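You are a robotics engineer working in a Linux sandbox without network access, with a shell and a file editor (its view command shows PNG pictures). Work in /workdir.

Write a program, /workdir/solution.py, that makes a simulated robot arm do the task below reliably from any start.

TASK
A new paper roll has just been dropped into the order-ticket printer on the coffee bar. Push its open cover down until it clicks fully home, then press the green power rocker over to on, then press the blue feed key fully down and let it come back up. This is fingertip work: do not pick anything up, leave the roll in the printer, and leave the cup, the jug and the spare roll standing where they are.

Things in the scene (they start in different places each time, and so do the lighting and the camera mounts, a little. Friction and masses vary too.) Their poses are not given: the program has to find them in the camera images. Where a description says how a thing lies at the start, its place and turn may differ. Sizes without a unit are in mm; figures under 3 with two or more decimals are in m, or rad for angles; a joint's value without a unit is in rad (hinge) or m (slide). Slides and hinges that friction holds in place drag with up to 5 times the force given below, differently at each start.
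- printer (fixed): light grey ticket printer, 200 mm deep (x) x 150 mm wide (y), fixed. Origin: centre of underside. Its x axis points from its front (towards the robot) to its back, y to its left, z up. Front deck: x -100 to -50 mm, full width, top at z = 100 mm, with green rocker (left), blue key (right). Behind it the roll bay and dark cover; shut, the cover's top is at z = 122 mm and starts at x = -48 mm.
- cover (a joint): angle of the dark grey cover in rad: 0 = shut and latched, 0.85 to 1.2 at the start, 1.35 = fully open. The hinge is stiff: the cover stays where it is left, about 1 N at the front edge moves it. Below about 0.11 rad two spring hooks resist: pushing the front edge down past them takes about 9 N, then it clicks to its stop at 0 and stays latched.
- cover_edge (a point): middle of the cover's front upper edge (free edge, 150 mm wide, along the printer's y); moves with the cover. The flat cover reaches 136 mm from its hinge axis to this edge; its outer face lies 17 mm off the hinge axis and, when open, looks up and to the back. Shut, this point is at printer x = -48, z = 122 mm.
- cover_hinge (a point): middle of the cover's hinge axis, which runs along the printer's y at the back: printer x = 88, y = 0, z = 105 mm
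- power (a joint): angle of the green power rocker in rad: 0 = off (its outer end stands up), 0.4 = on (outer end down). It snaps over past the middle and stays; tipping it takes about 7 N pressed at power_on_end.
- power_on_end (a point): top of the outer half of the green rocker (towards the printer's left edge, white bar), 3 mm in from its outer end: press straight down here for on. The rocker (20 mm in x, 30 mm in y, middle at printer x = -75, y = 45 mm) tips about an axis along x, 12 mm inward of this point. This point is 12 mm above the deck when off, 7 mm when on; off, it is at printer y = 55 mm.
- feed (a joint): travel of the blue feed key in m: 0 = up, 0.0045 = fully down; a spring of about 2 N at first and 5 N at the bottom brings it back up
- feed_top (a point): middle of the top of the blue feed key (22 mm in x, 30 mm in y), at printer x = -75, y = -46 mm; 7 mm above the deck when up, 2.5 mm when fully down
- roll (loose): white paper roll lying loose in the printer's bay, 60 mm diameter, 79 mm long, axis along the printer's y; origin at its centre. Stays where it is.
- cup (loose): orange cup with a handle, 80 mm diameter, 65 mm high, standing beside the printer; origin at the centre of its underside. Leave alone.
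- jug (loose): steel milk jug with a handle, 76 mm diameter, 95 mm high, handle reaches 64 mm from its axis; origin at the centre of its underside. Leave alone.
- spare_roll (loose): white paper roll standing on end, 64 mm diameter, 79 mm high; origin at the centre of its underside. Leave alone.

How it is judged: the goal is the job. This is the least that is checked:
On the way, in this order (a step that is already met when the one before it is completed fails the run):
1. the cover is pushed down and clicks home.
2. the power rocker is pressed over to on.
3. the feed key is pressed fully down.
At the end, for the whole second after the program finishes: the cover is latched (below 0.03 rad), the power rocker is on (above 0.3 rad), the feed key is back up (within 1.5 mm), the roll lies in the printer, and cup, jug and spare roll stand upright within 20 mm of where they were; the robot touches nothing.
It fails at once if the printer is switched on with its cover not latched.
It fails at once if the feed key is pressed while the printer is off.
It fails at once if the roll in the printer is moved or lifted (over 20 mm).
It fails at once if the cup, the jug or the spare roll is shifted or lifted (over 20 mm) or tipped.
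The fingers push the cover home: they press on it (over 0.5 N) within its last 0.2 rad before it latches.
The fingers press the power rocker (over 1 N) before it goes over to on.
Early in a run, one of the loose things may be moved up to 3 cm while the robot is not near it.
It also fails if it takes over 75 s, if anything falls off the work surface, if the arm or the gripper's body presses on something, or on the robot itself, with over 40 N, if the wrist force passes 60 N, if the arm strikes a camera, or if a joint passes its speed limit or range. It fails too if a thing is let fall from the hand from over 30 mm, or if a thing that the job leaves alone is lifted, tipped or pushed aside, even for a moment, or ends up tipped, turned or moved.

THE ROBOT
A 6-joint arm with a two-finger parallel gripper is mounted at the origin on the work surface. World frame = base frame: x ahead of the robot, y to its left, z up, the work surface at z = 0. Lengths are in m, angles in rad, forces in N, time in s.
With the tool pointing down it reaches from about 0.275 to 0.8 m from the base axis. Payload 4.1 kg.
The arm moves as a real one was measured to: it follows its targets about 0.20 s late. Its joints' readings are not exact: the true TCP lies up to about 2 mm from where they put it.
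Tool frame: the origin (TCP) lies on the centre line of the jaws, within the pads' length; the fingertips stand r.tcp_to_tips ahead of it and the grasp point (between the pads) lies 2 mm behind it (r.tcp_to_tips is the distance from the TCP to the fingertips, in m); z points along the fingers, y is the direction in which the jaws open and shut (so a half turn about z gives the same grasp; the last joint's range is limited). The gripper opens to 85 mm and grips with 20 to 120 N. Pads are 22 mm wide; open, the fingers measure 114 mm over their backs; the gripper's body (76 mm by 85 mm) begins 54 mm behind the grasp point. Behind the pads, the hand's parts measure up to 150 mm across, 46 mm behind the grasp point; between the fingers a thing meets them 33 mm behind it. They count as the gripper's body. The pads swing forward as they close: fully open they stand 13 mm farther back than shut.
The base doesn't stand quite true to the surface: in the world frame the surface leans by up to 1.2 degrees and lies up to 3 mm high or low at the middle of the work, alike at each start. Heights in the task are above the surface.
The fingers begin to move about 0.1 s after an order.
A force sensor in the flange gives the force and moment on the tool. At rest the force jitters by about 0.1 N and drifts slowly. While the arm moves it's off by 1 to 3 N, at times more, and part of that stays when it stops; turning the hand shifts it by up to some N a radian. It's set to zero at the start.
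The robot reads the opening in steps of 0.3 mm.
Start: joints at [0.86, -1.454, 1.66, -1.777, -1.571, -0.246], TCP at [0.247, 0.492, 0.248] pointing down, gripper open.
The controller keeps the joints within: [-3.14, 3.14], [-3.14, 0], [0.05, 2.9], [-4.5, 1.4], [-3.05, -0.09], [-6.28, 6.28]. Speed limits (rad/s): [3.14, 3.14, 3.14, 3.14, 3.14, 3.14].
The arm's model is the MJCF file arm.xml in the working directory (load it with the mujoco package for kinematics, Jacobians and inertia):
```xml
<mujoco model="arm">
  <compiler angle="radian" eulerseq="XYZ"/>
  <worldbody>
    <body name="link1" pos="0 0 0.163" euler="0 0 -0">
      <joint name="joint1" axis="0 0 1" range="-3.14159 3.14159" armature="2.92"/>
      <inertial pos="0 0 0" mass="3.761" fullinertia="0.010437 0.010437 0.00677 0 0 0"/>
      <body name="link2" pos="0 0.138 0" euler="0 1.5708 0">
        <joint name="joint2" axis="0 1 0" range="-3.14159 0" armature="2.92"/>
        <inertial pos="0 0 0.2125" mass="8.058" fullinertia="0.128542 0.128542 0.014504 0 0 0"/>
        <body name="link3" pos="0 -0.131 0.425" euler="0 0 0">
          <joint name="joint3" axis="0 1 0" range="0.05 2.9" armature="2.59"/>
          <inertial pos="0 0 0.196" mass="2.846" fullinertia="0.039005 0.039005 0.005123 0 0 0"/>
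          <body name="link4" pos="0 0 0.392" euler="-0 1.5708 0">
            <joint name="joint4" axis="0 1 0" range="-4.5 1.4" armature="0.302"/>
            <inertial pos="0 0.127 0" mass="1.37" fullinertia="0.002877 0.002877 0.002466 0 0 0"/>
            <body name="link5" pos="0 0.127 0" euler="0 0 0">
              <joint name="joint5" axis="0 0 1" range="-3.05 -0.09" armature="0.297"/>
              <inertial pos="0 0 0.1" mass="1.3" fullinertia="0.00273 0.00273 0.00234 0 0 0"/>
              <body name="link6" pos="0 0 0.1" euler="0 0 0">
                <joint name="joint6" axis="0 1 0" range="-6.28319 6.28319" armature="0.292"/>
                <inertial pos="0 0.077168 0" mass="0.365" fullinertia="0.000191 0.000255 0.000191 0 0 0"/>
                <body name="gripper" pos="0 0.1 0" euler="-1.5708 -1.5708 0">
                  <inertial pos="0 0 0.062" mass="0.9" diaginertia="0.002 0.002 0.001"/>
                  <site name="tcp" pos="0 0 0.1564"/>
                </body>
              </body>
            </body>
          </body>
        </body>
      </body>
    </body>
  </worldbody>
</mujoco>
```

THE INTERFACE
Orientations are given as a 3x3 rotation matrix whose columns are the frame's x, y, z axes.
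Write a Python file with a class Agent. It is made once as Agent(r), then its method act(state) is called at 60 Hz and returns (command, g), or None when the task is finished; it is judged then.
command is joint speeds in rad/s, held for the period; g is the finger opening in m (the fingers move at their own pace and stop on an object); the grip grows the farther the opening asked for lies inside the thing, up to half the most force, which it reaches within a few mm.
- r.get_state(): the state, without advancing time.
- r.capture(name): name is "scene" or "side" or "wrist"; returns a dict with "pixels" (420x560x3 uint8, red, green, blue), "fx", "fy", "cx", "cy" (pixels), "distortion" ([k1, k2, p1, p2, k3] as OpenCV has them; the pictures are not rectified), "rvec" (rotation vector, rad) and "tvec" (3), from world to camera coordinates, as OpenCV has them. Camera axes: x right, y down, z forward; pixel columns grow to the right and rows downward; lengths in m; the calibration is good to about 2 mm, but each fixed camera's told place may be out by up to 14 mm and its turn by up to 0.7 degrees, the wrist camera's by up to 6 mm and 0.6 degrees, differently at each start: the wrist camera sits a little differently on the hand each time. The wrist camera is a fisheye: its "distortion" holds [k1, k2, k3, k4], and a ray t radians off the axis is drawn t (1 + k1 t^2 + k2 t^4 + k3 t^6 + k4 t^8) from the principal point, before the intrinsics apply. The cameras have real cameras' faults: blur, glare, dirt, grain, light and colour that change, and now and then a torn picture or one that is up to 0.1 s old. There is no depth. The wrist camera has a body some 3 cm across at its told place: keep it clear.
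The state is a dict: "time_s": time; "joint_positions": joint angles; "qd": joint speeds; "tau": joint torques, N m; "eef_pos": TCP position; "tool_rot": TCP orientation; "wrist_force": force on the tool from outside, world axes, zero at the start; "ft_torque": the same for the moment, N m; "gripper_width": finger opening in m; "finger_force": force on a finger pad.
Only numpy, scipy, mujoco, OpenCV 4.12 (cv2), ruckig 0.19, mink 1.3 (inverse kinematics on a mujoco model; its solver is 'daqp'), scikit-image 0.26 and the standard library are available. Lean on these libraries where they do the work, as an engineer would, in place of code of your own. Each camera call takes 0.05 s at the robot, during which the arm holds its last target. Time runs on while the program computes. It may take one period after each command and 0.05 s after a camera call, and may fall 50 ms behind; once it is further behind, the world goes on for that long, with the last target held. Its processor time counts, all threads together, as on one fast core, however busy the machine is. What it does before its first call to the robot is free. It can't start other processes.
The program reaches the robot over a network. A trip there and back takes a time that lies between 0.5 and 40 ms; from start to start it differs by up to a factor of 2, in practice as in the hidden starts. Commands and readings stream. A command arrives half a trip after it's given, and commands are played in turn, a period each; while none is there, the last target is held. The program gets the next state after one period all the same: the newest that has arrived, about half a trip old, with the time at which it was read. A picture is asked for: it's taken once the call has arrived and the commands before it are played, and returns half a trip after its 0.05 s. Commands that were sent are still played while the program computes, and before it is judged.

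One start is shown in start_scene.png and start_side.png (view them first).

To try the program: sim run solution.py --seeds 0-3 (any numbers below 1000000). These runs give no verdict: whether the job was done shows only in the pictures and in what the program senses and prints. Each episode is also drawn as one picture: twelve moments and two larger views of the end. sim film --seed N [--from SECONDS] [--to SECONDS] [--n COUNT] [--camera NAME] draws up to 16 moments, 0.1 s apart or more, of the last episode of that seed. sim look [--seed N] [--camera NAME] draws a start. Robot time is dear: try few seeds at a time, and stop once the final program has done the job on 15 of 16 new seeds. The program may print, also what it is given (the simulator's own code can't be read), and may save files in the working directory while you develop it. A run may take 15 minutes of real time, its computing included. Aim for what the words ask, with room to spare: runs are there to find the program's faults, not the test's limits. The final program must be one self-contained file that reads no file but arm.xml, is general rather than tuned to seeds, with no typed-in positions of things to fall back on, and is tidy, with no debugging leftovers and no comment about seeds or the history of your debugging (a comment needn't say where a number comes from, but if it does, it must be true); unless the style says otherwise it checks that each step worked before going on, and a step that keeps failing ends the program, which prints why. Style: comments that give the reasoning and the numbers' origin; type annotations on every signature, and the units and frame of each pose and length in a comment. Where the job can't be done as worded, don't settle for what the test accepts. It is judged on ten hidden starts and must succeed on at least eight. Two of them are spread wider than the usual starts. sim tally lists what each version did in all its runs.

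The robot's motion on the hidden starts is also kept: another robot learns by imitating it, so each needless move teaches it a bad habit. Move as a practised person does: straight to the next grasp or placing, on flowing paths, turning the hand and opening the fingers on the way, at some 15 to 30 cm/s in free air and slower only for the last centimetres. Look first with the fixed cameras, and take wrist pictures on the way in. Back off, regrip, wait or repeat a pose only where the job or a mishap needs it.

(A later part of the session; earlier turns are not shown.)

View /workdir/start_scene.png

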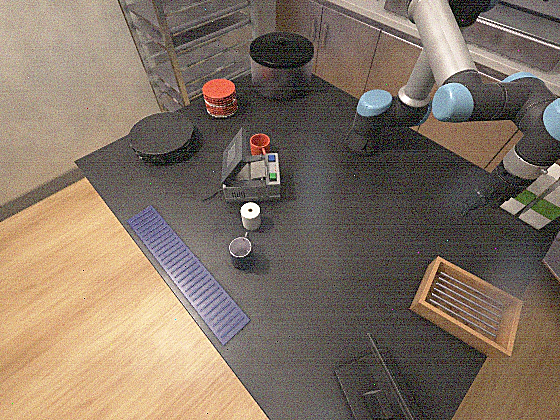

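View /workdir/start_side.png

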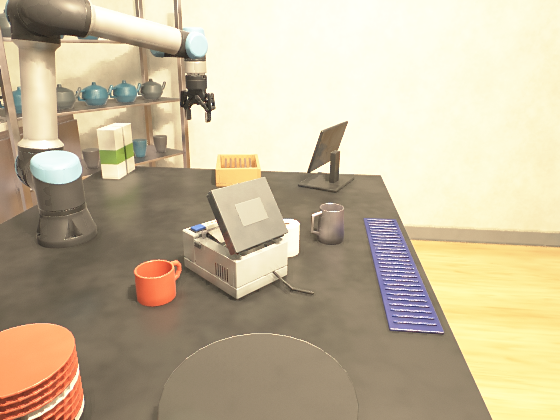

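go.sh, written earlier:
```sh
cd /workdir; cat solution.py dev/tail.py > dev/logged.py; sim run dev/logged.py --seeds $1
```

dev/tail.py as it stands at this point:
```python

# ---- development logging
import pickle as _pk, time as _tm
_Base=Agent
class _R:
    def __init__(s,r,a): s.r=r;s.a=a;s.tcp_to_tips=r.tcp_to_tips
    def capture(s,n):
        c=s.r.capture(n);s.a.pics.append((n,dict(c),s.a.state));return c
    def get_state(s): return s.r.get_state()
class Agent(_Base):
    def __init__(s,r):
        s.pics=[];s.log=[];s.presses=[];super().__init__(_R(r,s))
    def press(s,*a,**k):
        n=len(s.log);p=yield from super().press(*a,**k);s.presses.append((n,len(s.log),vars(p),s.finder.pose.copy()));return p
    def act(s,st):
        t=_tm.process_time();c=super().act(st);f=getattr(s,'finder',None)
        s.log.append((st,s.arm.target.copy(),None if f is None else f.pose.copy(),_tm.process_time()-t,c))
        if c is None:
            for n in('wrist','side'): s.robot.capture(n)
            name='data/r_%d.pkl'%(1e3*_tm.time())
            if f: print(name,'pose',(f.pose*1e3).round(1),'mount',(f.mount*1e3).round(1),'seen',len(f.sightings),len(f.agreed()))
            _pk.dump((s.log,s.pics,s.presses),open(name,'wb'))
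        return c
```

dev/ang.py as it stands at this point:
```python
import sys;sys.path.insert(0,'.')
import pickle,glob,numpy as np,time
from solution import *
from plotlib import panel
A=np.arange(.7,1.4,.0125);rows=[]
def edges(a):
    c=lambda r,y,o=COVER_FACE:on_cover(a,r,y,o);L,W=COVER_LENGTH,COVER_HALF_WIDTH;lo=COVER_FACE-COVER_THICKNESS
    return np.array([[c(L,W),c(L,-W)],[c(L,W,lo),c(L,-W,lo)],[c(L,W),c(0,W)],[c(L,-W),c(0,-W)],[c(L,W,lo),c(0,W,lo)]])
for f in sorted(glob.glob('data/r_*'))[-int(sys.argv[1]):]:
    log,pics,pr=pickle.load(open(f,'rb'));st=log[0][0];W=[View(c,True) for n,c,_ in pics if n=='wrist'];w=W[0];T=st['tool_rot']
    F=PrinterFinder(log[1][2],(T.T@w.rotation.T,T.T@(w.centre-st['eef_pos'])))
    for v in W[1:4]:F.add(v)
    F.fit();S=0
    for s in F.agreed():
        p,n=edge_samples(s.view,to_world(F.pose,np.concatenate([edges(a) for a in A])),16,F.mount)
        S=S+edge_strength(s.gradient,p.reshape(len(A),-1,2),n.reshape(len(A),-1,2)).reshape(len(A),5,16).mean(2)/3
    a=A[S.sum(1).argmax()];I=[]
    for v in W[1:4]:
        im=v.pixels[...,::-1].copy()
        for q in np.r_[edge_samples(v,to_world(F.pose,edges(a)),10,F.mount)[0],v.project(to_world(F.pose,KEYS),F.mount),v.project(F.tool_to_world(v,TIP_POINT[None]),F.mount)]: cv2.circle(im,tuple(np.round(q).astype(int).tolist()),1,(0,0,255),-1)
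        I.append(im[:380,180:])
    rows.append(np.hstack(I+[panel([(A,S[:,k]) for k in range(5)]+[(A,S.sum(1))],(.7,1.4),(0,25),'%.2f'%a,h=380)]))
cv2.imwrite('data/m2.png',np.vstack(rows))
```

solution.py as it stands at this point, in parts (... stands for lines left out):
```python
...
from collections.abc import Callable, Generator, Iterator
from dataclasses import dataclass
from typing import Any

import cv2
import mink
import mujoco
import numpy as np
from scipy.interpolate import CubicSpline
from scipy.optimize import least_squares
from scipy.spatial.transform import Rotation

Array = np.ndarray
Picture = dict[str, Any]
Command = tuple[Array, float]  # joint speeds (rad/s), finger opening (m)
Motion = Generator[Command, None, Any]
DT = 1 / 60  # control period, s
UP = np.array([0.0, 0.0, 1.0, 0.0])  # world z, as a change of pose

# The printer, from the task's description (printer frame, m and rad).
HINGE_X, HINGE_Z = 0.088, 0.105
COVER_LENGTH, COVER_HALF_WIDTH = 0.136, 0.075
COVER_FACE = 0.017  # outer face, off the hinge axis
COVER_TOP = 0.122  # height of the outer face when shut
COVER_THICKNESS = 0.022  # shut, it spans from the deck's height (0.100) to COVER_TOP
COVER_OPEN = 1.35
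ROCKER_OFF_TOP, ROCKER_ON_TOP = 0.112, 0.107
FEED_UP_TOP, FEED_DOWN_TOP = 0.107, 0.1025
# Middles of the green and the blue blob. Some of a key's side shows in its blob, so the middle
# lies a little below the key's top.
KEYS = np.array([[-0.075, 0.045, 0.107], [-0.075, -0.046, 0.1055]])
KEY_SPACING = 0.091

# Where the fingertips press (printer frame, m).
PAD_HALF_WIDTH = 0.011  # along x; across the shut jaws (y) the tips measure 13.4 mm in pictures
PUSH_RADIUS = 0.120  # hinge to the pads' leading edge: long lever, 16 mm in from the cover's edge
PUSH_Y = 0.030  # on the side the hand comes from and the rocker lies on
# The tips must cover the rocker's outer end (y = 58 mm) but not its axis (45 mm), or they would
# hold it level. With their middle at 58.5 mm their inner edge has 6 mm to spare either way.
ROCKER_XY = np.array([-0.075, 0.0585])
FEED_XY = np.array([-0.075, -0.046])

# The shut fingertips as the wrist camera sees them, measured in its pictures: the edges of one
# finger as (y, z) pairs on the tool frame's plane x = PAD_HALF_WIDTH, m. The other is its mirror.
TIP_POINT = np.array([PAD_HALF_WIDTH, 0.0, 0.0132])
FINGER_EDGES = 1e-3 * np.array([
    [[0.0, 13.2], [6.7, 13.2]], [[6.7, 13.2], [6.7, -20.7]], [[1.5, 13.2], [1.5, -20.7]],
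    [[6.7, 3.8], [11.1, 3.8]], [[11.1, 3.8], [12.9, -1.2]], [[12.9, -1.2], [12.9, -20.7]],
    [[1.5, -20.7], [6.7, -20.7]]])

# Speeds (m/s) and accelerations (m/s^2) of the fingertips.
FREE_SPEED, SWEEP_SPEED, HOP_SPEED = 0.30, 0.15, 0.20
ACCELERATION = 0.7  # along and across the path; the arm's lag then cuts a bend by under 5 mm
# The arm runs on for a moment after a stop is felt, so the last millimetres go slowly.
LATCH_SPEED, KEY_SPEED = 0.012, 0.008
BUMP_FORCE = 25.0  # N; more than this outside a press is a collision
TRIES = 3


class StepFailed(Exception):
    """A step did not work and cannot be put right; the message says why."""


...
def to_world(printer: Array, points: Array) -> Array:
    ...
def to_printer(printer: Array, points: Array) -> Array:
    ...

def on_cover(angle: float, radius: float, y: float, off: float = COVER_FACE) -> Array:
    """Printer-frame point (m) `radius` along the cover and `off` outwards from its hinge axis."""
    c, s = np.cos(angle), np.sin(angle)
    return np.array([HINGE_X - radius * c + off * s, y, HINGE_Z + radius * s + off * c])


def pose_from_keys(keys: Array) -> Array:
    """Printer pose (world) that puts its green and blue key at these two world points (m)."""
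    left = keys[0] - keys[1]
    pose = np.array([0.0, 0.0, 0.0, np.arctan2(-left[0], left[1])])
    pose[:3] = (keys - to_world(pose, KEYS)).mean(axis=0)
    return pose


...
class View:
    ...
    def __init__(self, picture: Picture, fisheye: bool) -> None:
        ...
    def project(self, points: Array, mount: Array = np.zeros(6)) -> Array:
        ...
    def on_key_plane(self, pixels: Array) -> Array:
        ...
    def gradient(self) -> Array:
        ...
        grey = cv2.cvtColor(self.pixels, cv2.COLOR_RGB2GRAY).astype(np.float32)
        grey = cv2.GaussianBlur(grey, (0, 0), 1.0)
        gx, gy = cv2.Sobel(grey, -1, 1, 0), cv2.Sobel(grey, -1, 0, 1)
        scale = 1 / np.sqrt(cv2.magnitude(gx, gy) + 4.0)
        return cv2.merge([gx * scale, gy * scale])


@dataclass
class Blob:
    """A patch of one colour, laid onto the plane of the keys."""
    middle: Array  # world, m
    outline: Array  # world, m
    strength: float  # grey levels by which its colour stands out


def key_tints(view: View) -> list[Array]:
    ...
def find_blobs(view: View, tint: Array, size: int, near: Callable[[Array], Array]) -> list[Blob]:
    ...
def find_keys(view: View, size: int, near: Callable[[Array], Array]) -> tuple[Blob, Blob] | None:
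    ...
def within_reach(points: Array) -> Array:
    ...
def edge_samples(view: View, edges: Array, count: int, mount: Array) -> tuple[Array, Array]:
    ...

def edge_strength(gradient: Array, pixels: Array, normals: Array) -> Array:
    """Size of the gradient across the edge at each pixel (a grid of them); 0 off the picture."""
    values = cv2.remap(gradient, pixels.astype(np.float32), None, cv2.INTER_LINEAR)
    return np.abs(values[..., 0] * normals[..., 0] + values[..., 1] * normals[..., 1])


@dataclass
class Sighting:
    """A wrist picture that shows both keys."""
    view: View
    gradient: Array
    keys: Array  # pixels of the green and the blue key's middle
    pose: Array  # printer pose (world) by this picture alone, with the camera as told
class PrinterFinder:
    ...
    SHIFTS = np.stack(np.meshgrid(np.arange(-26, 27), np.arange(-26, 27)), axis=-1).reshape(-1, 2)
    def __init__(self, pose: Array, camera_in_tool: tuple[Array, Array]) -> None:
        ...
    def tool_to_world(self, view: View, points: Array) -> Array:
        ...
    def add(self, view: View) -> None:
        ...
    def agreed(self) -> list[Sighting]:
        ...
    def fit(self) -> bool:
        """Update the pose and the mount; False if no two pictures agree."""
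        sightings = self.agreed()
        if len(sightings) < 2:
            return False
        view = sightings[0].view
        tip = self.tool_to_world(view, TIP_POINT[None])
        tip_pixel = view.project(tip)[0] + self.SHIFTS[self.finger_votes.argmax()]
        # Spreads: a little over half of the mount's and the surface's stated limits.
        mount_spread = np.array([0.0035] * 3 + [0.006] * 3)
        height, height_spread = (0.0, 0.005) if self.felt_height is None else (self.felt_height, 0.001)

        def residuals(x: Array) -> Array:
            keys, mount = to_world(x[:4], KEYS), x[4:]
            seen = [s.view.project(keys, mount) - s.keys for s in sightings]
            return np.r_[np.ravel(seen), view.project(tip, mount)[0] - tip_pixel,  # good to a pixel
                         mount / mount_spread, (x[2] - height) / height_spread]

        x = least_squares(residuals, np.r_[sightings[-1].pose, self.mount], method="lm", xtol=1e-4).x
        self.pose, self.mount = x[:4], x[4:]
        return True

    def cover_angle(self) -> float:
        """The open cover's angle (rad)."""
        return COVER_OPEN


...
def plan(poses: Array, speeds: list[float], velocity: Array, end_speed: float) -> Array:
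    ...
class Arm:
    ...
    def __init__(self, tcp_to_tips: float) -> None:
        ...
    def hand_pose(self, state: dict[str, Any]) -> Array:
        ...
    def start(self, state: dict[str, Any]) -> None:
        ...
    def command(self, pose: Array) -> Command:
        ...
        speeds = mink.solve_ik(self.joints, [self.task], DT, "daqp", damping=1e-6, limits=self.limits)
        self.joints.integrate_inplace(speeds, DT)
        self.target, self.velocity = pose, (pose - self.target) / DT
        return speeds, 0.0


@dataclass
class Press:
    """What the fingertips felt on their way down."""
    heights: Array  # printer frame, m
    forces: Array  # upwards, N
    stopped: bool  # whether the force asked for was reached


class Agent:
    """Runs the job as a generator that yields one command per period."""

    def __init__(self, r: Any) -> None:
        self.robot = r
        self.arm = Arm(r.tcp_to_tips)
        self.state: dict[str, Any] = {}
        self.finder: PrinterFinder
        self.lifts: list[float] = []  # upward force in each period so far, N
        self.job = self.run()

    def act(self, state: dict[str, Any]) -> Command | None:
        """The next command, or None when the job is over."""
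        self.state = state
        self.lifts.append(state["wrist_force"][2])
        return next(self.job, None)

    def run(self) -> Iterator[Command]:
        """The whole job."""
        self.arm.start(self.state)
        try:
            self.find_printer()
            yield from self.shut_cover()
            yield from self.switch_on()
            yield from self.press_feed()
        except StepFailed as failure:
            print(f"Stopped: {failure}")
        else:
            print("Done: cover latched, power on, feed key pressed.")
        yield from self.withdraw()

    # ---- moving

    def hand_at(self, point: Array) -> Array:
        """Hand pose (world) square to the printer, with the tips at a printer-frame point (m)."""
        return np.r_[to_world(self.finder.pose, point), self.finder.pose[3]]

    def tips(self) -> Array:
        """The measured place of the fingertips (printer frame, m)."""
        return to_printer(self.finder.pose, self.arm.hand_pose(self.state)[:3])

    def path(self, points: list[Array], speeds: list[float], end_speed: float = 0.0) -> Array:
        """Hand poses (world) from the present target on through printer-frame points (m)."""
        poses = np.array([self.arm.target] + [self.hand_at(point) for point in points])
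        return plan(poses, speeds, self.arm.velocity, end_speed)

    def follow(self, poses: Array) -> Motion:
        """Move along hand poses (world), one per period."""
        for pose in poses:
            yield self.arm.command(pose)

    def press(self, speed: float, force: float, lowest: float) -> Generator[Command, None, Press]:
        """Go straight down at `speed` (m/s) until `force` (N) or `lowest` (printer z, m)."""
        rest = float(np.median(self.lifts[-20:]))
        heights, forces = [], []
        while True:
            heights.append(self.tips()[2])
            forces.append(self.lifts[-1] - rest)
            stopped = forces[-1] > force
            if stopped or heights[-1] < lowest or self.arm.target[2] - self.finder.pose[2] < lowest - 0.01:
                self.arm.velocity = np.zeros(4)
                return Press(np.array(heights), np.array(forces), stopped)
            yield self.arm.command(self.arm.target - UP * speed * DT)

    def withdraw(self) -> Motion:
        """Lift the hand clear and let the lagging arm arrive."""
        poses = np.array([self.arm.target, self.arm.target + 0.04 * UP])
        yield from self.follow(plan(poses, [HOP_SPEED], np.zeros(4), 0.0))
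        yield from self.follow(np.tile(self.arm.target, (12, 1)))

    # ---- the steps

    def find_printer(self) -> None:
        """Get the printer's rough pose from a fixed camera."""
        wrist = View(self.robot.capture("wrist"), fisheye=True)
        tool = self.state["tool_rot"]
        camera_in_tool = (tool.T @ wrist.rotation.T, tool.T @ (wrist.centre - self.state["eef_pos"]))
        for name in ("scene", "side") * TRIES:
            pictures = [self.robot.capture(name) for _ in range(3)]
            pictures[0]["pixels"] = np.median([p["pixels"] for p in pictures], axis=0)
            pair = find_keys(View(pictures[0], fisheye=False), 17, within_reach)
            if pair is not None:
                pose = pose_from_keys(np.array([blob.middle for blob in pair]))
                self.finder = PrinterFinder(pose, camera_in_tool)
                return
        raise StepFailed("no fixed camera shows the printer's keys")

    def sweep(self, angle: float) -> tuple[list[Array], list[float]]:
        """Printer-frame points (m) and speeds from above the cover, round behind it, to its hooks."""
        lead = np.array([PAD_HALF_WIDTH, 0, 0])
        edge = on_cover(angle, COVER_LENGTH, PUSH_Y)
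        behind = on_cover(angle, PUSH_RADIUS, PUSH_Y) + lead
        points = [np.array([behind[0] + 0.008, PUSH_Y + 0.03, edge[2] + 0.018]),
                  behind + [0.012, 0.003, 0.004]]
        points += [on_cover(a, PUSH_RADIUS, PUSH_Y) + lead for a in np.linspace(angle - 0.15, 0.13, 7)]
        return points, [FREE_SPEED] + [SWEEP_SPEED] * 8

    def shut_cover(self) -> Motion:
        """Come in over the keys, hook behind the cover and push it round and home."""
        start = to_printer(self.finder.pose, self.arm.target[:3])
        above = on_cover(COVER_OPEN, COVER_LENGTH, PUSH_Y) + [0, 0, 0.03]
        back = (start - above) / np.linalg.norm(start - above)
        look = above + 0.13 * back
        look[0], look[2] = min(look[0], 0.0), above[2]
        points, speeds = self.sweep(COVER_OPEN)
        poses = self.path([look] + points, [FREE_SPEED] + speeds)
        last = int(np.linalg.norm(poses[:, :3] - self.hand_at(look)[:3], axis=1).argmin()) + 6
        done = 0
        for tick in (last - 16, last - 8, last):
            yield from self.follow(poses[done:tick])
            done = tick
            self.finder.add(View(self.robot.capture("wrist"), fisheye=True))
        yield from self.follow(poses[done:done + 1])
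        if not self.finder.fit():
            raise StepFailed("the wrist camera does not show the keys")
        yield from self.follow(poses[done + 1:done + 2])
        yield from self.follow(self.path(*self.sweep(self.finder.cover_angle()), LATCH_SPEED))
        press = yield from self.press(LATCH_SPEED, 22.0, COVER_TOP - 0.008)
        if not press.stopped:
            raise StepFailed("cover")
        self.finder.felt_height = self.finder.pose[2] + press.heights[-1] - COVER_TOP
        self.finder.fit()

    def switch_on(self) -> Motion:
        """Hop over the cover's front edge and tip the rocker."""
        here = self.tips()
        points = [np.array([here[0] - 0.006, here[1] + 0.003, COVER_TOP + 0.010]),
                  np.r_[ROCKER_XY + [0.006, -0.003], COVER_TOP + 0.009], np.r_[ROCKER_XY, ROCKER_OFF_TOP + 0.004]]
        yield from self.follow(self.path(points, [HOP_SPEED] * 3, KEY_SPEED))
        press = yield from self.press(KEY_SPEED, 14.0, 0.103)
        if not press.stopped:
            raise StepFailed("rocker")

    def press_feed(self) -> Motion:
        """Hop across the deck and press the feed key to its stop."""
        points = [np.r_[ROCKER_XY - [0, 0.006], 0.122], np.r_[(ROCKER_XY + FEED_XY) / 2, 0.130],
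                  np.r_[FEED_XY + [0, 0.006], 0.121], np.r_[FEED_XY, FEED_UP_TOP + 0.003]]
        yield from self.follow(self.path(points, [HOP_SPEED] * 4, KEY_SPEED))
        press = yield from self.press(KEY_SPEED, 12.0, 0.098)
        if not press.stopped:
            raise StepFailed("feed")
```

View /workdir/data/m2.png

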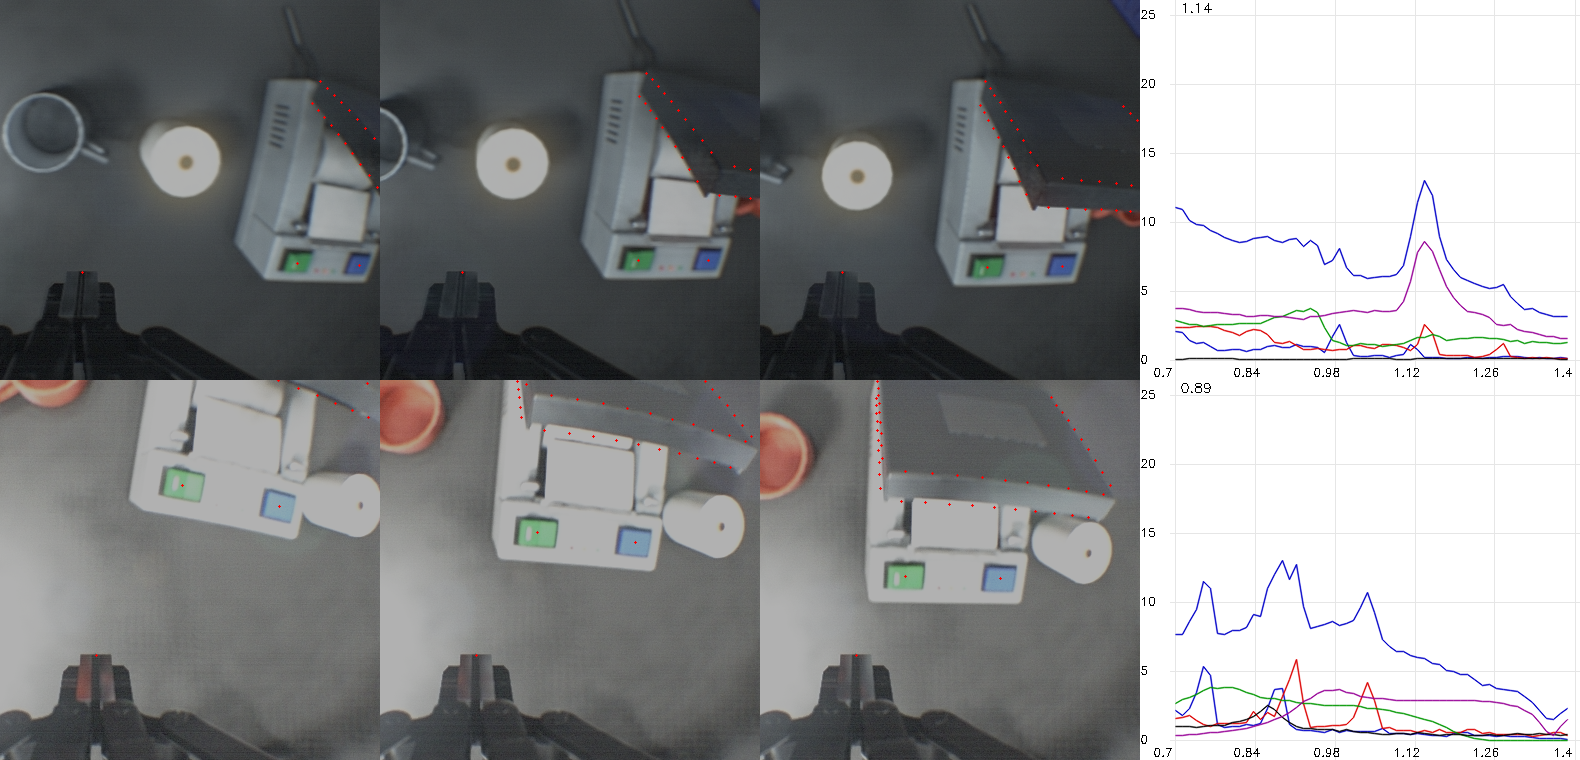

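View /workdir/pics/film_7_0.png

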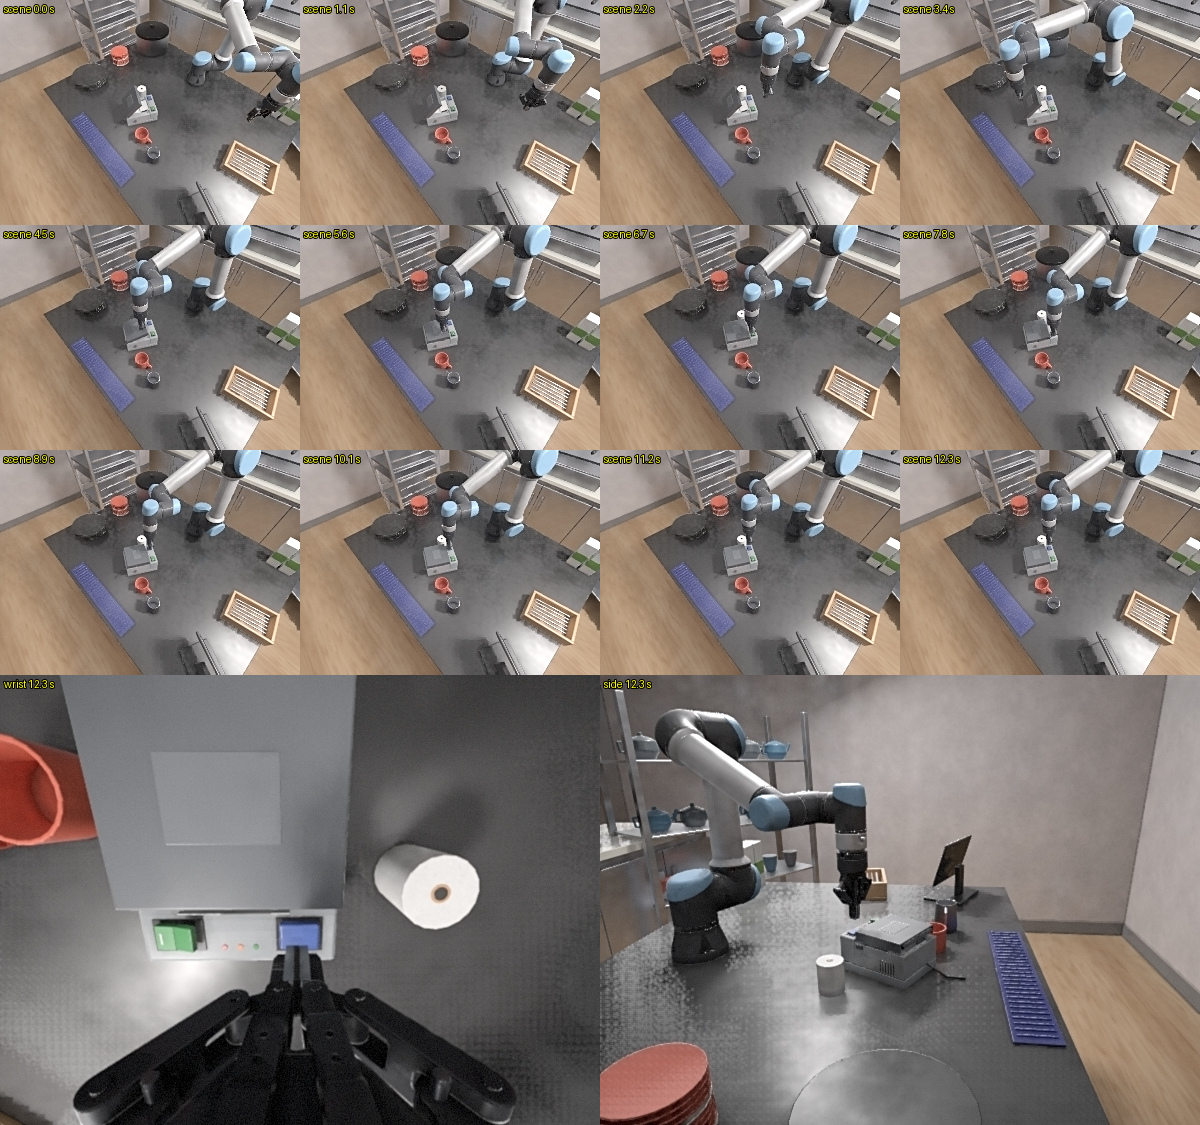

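```bash
cd /workdir; python - <<'E'
s=open('solution.py').read()
def rep(a,b):
    global s
    assert s.count(a)==1,a
    s=s.replace(a,b)
rep('''COVER_THICKNESS = 0.022  # shut, it spans from the deck's height (0.100) to COVER_TOP
COVER_OPEN = 1.35
ROCKER_OFF_TOP, ROCKER_ON_TOP = 0.112, 0.107
FEED_UP_TOP, FEED_DOWN_TOP = 0.107, 0.1025
''','''COVER_OPEN = 1.35
COVER_FRONT_DEPTH, COVER_SIDE_DEPTH = 0.018, 0.022  # its rims, measured in wrist pictures
ROCKER_OFF_TOP, ROCKER_ON_TOP = 0.112, 0.107
FEED_UP_TOP, FEED_DOWN_TOP = 0.107, 0.1025
''')
rep('''# The tips must cover the rocker's outer end (y = 58 mm) but not its axis (45 mm), or they would
# hold it level. With their middle at 58.5 mm their inner edge has 6 mm to spare either way.
ROCKER_XY = np.array([-0.075, 0.0585])
FEED_XY = np.array([-0.075, -0.046])
''','''# The tips must cover the rocker's outer end (y = 58 mm) but not its axis (45 mm), or they would
# hold it level. Meeting it with their middle at 57 mm leaves some 6 mm to spare either way.
ROCKER_TOUCH = np.array([-0.075, 0.057, ROCKER_OFF_TOP])
# The rocker's top lies well above its axis, so its end swings outwards as it sinks. The tips go
# with it (m per m of descent): pressed straight down, it can jam on the pads' friction.
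ROCKER_STROKE = np.array([0.0, 0.55, -1.0])
FEED_TOUCH = np.array([-0.075, -0.046, FEED_UP_TOP])
DOWN = np.array([0.0, 0.0, -1.0])
CRUISE_HEIGHT = 0.262  # 2 cm over the fully open cover
''')
rep('''FREE_SPEED, SWEEP_SPEED, HOP_SPEED = 0.30, 0.15, 0.20
''','''FREE_SPEED, SWEEP_SPEED, HOP_SPEED, HOOK_SPEED = 0.30, 0.15, 0.20, 0.05
''')
rep('''# The arm runs on for a moment after a stop is felt, so the last millimetres go slowly.
LATCH_SPEED, KEY_SPEED = 0.012, 0.008
BUMP_FORCE = 25.0  # N; more than this outside a press is a collision
''','''# The arm runs on for a moment after a stop is felt, so the last millimetres go slowly and the
# hand leaves briskly.
PRESS_SPEED, LIFT_OFF_SPEED = 0.009, 0.07
LAG_TICKS = 12  # periods by which the arm trails its target (0.2 s)
BUMP_FORCE = 25.0  # N; a rise by more than this outside a press is a collision
''')
rep('''else (self.felt_height, 0.001)''','''else (self.felt_height, 2e-4)''')
rep('''        """The open cover's angle (rad)."""
        return COVER_OPEN
''','''        """The open cover's angle (rad), from where its edges lie in the pictures.

        Too large an angle only lengthens the way round the cover, while too small a one would
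        bring the fingers down on its edge. So of all angles that fit, this is the largest.
        """
        angles = np.arange(0.7, COVER_OPEN + 0.1, 0.0125)
        edges = to_world(self.pose, np.concatenate([cover_edges(angle) for angle in angles]))
        score = np.zeros(len(angles))
        for sighting in self.agreed():
            pixels, normals = (a.reshape(len(angles), -1, 2)
                               for a in edge_samples(sighting.view, edges, 12, self.mount))
            score += edge_strength(sighting.gradient, pixels, normals).mean(axis=1)
        score = gaussian_filter1d(score, 1.0)
        peaks = score - grey_opening(score, 11)  # what stands out of the clutter
        return min(angles[np.flatnonzero(peaks >= 0.6 * peaks.max())[-1]], COVER_OPEN)
''')
rep('''def pose_from_keys(''','''def cover_edges(angle: float) -> Array:
    """The cover's edges that show from its front left, as pairs of printer-frame points (m)."""
    reach, side = COVER_LENGTH, COVER_HALF_WIDTH
    front = [[on_cover(angle, reach, y, COVER_FACE - depth) for y in (side, -side)]
             for depth in (0.0, COVER_FRONT_DEPTH)]
    sides = [[on_cover(angle, radius, y, COVER_FACE - depth) for radius in (reach, 0.0)]
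             for y, depth in ((side, 0.0), (side, COVER_SIDE_DEPTH), (-side, 0.0))]
    return np.array(front + sides)


def pose_from_keys(''')
rep('from scipy.optimize','from scipy.ndimage import gaussian_filter1d, grey_opening\nfrom scipy.optimize')
s=s[:s.index('@dataclass\nclass Press')]+'''class Press:
    """What the fingertips have felt on their way down, one entry per period."""

    def __init__(self) -> None:
        self.heights: list[float] = []  # printer frame, m
        self.forces: list[float] = []  # upwards, N

    def gave_way(self) -> bool:
        """Whether the force has risen and then fallen by 3.5 N or more, as at a snap."""
        forces = median_filter(self.forces, 3, mode="nearest")
        peak = np.maximum.accumulate(forces)
        return bool(np.any((peak > 3.5) & (peak - forces > 3.5) & (forces < 0.5 * peak)))

    def rocker_at_stop(self) -> bool:
        """Whether the rocker has snapped over and resists again, or will not give at 20 N."""
        return self.forces[-1] > (8.0 if self.gave_way() else 20.0)


class Agent:
    """Runs the job as a generator that yields one command per period."""

    def __init__(self, r: Any) -> None:
        self.robot = r
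        self.arm = Arm(r.tcp_to_tips)
        self.finder: PrinterFinder
        self.state: dict[str, Any] = {}
        self.forces: list[Array] = []  # wrist force in each period so far, world axes, N
        self.job = self.run()

    def act(self, state: dict[str, Any]) -> Command | None:
        """The next command, or None when the job is over."""
        self.state = state
        self.forces.append(state["wrist_force"])
        return next(self.job, None)

    def run(self) -> Iterator[Command]:
        """The whole job."""
        self.arm.start(self.state)
        try:
            self.find_printer()
        except StepFailed as failure:
            print(f"Stopped: {failure}.")
            return
        try:
            yield from self.come_in()
            yield from self.shut_cover()
            yield from self.switch_on()
            yield from self.press_feed()
        except StepFailed as failure:
            print(f"Stopped: {failure}.")
        else:
            print("Done: cover latched, power on, feed key pressed.")
        yield from self.withdraw()

    # ---- moving and feeling

    def hand_at(self, point: Array) -> Array:
        """Hand pose (world) square to the printer, with the tips at a printer-frame point (m)."""
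        return np.r_[to_world(self.finder.pose, point), self.finder.pose[3]]

    def aim(self) -> Array:
        """Where the fingertips were last sent (printer frame, m)."""
        return to_printer(self.finder.pose, self.arm.target[:3])

    def path(self, points: list[Array], speeds: list[float], end_speed: float = 0.0) -> Array:
        """Hand poses (world) from the present target on through printer-frame points (m)."""
        poses = np.array([self.arm.target] + [self.hand_at(point) for point in points])
        return plan(poses, speeds, self.arm.velocity, end_speed)

    def follow(self, poses: Array) -> Motion:
        """Move along hand poses (world), one per period, and give up at a collision."""
        for tick, pose in enumerate(poses):
            # The reading wanders as the hand turns, so it is compared with the recent past. At
            # first it may still hold the force of the press before.
            jump = self.forces[-1] - np.median(self.forces[-30:], axis=0)
            if tick > 3 * LAG_TICKS and np.linalg.norm(jump) > BUMP_FORCE:
                self.arm.velocity = np.zeros(4)
                raise StepFailed("the hand ran into something")
            yield self.arm.command(pose)

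    def settle(self) -> Motion:
        """Let the lagging arm arrive."""
        for _ in range(2 * LAG_TICKS):
            yield self.arm.command(self.arm.target)

    def resting_force(self) -> float:
        """The upward force (N) read of late; to be asked for while the fingers touch nothing."""
        return float(np.median(self.forces[-20:], axis=0)[2])

    def press(self, stroke: Array, lowest: float, rest: float,
              done: Callable[[Press], bool]) -> Generator[Command, None, Press]:
        """Go slowly down along `stroke` (printer frame, per m of descent) until `done`, or until
        the target is at `lowest` (printer z, m). Forces count from `rest` (N)."""
        step = (self.hand_at(stroke) - self.hand_at(np.zeros(3))) * PRESS_SPEED * DT
        felt = Press()
        while True:
            felt.heights.append(self.arm.hand_pose(self.state)[2] - self.finder.pose[2])
            felt.forces.append(self.forces[-1][2] - rest)
            if done(felt) or self.aim()[2] < lowest:
                self.arm.velocity = LIFT_OFF_SPEED * UP
                return felt
            yield self.arm.command(self.arm.target + step)

    def hop_to(self, touch: Array, stroke: Array, height: float) -> Motion:
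        """Arc over at `height` (printer z, m) and come down along `stroke` to 4 mm over `touch`."""
        start, end = self.aim(), touch - 0.004 * stroke
        top = max(height, start[2])
        points = [np.r_[(start + share * (end - start))[:2], top] for share in (0.25, 0.8)]
        yield from self.follow(self.path(points + [end], [HOP_SPEED] * 3, PRESS_SPEED))

    def withdraw(self) -> Motion:
        """Lift the hand clear."""
        poses = np.array([self.arm.target, self.arm.target + 0.04 * UP])
        yield from self.follow(plan(poses, [HOP_SPEED], self.arm.velocity, 0.0))
        yield from self.settle()

    # ---- looking

    def find_printer(self) -> None:
        """Get the printer's rough pose from a fixed camera, and the wrist camera's told mount."""
        wrist = View(self.robot.capture("wrist"), fisheye=True)
        tool, tcp = self.state["tool_rot"], self.state["eef_pos"]
        camera_in_tool = (tool.T @ wrist.rotation.T, tool.T @ (wrist.centre - tcp))
        # The scene camera looks down more steeply, and so places the keys better. The side camera
        # sees them when the cover hides them from the scene camera.
        for name in ("scene", "side") * TRIES:
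            pictures = [self.robot.capture(name) for _ in range(3)]
            clean = np.median([picture["pixels"] for picture in pictures], axis=0)  # less grain, no tear
            pair = find_keys(View({**pictures[0], "pixels": clean}, fisheye=False), 17, within_reach)
            if pair is not None:
                pose = pose_from_keys(np.array([blob.middle for blob in pair]))
                self.finder = PrinterFinder(pose, camera_in_tool)
                return
        raise StepFailed("no fixed camera shows the printer's keys")

    def take_wrist_picture(self) -> None:
        """Hand the finder one more picture."""
        self.finder.add(View(self.robot.capture("wrist"), fisheye=True))

    def look_again(self, height: float) -> Motion:
        """After a mishap, find the keys afresh from a standstill at `height` (printer z, m).
        Each try looks from another place, in case glare or dirt was in the way."""
        for x, y in ((-0.08, 0.03), (-0.12, -0.02), (-0.11, 0.08)):
            here = self.aim()
            rise = [np.r_[here[:2], height - 0.01]] if here[2] < height - 0.03 else []
            points = rise + [np.array([x, y, height])]
            yield from self.follow(self.path(points, [HOP_SPEED] * len(points)))
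            yield from self.settle()
            self.finder.sightings.clear()
            for _ in range(3):
                self.take_wrist_picture()
            if self.finder.fit():
                return
        raise StepFailed("the wrist camera does not show the keys")

    # ---- the steps

    def come_in(self) -> Motion:
        """Head for the back of the cover and fix the printer's pose from pictures on the way."""
        goal = np.array([HINGE_X, PUSH_Y, CRUISE_HEIGHT])
        back = self.aim() - goal
        look = goal + 0.18 * back / np.linalg.norm(back)
        # From farther back than x = 10 mm, the cover begins to hide the keys from the camera.
        look[0], look[2] = min(look[0], 0.01), CRUISE_HEIGHT
        poses = self.path([look, goal], [FREE_SPEED] * 2, SWEEP_SPEED)
        last = np.linalg.norm(poses[:, :3] - self.hand_at(look)[:3], axis=1).argmin() + LAG_TICKS
        # Three pictures, so that a bad one is outvoted; the last as the arm itself passes `look`.
        *stretches, onwards = np.split(poses, [last - 14, last - 7, last])
        for stretch in stretches:
            yield from self.follow(stretch)
            self.take_wrist_picture()
        yield from self.follow(onwards[:1])
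        if not self.finder.fit():
            yield from self.look_again(CRUISE_HEIGHT)

    def shut_cover(self) -> Motion:
        """Hook the fingertips behind the cover, swing it down and press it home."""
        angle, rest = self.finder.cover_angle(), self.resting_force()
        lead = np.array([PAD_HALF_WIDTH, 0, 0])  # the pads touch with their leading edge
        behind = on_cover(angle, PUSH_RADIUS, PUSH_Y) + lead
        # Cross 18 mm over the cover's edge, come down 12 mm behind its face, then go round with it.
        over = np.r_[behind[:2] + [0.008, 0.02], on_cover(angle, COVER_LENGTH, 0.0)[2] + 0.018]
        # The hooks begin at 0.11 rad; 0.06 rad leaves 7 mm for the error of the printer's height.
        angles = np.r_[np.linspace(angle - 0.15, 0.15, 6), 0.06]
        arc = [on_cover(a, PUSH_RADIUS, PUSH_Y) + lead for a in angles]
        speeds = [FREE_SPEED] + [SWEEP_SPEED] * 7 + [HOOK_SPEED]
        yield from self.follow(self.path([over, behind + [0.012, 0.003, 0.004]] + arc, speeds, PRESS_SPEED))
        # Hooks and hinge together take up to about 16 N here, so only the stop resists more. The
        # height tells the two apart as well: the hooks are met 13 mm above the stop.
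        for force in (19.0, 28.0):
            felt = yield from self.press(DOWN, COVER_TOP - 0.012, rest, lambda p: p.forces[-1] > force)
            if felt.forces[-1] <= force:
                raise StepFailed("the fingers did not find the cover under them")
            if felt.heights[-1] < COVER_TOP + 0.007:
                # The contact gives by about 0.5 mm under this force.
                self.finder.felt_height = self.finder.pose[2] + felt.heights[-1] + 0.0005 - COVER_TOP
                self.finder.fit()
                return
        raise StepFailed("the cover does not go down past its hooks")

    def switch_on(self) -> Motion:
        """Tip the rocker over, and make sure of it: the feed key must not be pressed before."""
        shift = np.zeros(3)
        for attempt in range(TRIES):
            if attempt:
                yield from self.look_again(0.17)
            yield from self.hop_to(ROCKER_TOUCH + shift, ROCKER_STROKE, COVER_TOP + 0.010)
            felt = yield from self.press(ROCKER_STROKE, ROCKER_ON_TOP - 0.006, self.resting_force(),
                                         Press.rocker_at_stop)
            # Tips that miss the rocker or slip off its end meet nothing at its height.
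            on_rocker = felt.rocker_at_stop() and felt.heights[-1] > ROCKER_ON_TOP - 0.003
            # An earlier try may have tipped it already; then it lies low and there is no snap.
            lies_low = attempt > 0 and felt.heights[-1] < ROCKER_ON_TOP + 0.0012
            if on_rocker and (felt.gave_way() or lies_low):
                return
            shift[1] += 0.003 if on_rocker else -0.003  # held level: farther out; missed: farther in
        raise StepFailed("the power rocker does not snap over to on")

    def press_feed(self) -> Motion:
        """Press the feed key to its stop: twice the 5 N that its spring has at the bottom."""
        for attempt in range(TRIES):
            if attempt:
                yield from self.look_again(0.17)
            yield from self.hop_to(FEED_TOUCH, DOWN, ROCKER_OFF_TOP + 0.012)
            felt = yield from self.press(DOWN, FEED_DOWN_TOP - 0.007, self.resting_force(),
                                         lambda p: p.forces[-1] > 10.0)
            # Unlike the deck beside it, the key resists with its spring all through its travel.
            above_stop = np.array(felt.heights) - felt.heights[-1]
            spring = np.array(felt.forces)[(above_stop > 0.001) & (above_stop < 0.004)]
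            at_stop = felt.forces[-1] > 10.0 and abs(felt.heights[-1] - FEED_DOWN_TOP) < 0.003
            if at_stop and len(spring) and np.median(spring) > 1.0:
                return
        raise StepFailed("the feed key does not go down to its stop")
'''
s=s.replace('grey_opening\nfrom','grey_opening, median_filter\nfrom')
open('solution.py','w').write(s)
t=open('dev/tail.py').read()
t=t.replace("vars(p),s.finder.pose.copy()));","vars(p),s.finder.pose.copy()));print('press',round(p.heights[-1]*1e3,1),round(p.forces[-1],1),p.gave_way());")
t=t.replace("len(f.agreed()))","len(f.agreed()),'ang',round(f.cover_angle(),2))")
open('dev/tail.py','w').write(t)
E
sed -i 's/^def edges(a):/edges=cover_edges\ndef _e(a):/; s/'"'%.2f'%a"'/'"'%.2f  %.2f'%(a,F.cover_angle())"'/' dev/ang.py
sh dev/go.sh 0-3; python dev/plot.py 4; python dev/ang.py 4
```

View /workdir/data/m.png

View /workdir/data/m2.png

```text
seed 0: ran (10.93 s)
  peaks (forces smoothed over 0.04 s; joint_speed as a share of its limit): {'wrist_N': 25.34, 'joint_speed': 0.2}
  printed:
    press 124.9 19.1 True
    press 107.2 8.5 True
    press 101.7 11.6 False
    Done: cover latched, power on, feed key pressed.
    data/r_1799220450241.pkl pose [ 555.3  -47.9   -2.5 -493.6] mount [-2.7 -5.7 -3.8  2.7  2.3  3.7] seen 3 3 ang 0.89
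seed 1: ran (10.98 s)
  peaks (forces smoothed over 0.04 s; joint_speed as a share of its limit): {'wrist_N': 26.71, 'joint_speed': 0.2}
  printed:
    press 123.7 19.7 True
    press 106.5 9.3 True
    press 101.1 11.1 False
    Done: cover latched, power on, feed key pressed.
    data/r_1799220449597.pkl pose [547.3  47.3  -1.7 623.7] mount [ 3.1 -4.4 -1.7  0.6  5.2  2.2] seen 3 3 ang 1.15
seed 2: ran (10.87 s)
  peaks (forces smoothed over 0.04 s; joint_speed as a share of its limit): {'wrist_N': 25.71, 'joint_speed': 0.2}
  printed:
    press 123.8 20.0 True
    press 107.2 8.2 True
    press 101.4 11.7 False
    Done: cover latched, power on, feed key pressed.
    data/r_1799220450789.pkl pose [ 539.    41.5   -1.5 -162.2] mount [-2.  -5.6 -2.4  2.   2.8  0.9] seen 3 3 ang 1.0
seed 3: ran (11.65 s)
  peaks (forces smoothed over 0.04 s; joint_speed as a share of its limit): {'wrist_N': 27.01, 'joint_speed': 0.21}
  printed:
    press 121.9 19.2 True
    press 106.8 9.9 True
    press 101.3 12.1 False
    Done: cover latched, power on, feed key pressed.
    data/r_1799220451097.pkl pose [ 524.9 -172.1   -3.7   11.4] mount [-1.1 -3.1 -1.4  0.7  2.   1. ] seen 3 2 ang 0.9
seed 0 drawn, picture: /workdir/pics/film_11_0.png
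seed 1 drawn, picture: /workdir/pics/film_11_1.png
seed 2 drawn, picture: /workdir/pics/film_11_2.png
seed 3 drawn, picture: /workdir/pics/film_11_3.png
4 run
data/r_1799220449597.pkl slow ticks [(0, 0.047), (77, 0.016), (84, 0.017), (91, 0.017)]
data/r_1799220450241.pkl slow ticks [(0, 0.051), (117, 0.018), (124, 0.017)]
data/r_1799220450789.pkl slow ticks [(0, 0.049), (95, 0.017)]
data/r_1799220451097.pkl slow ticks [(0, 0.046)]
```

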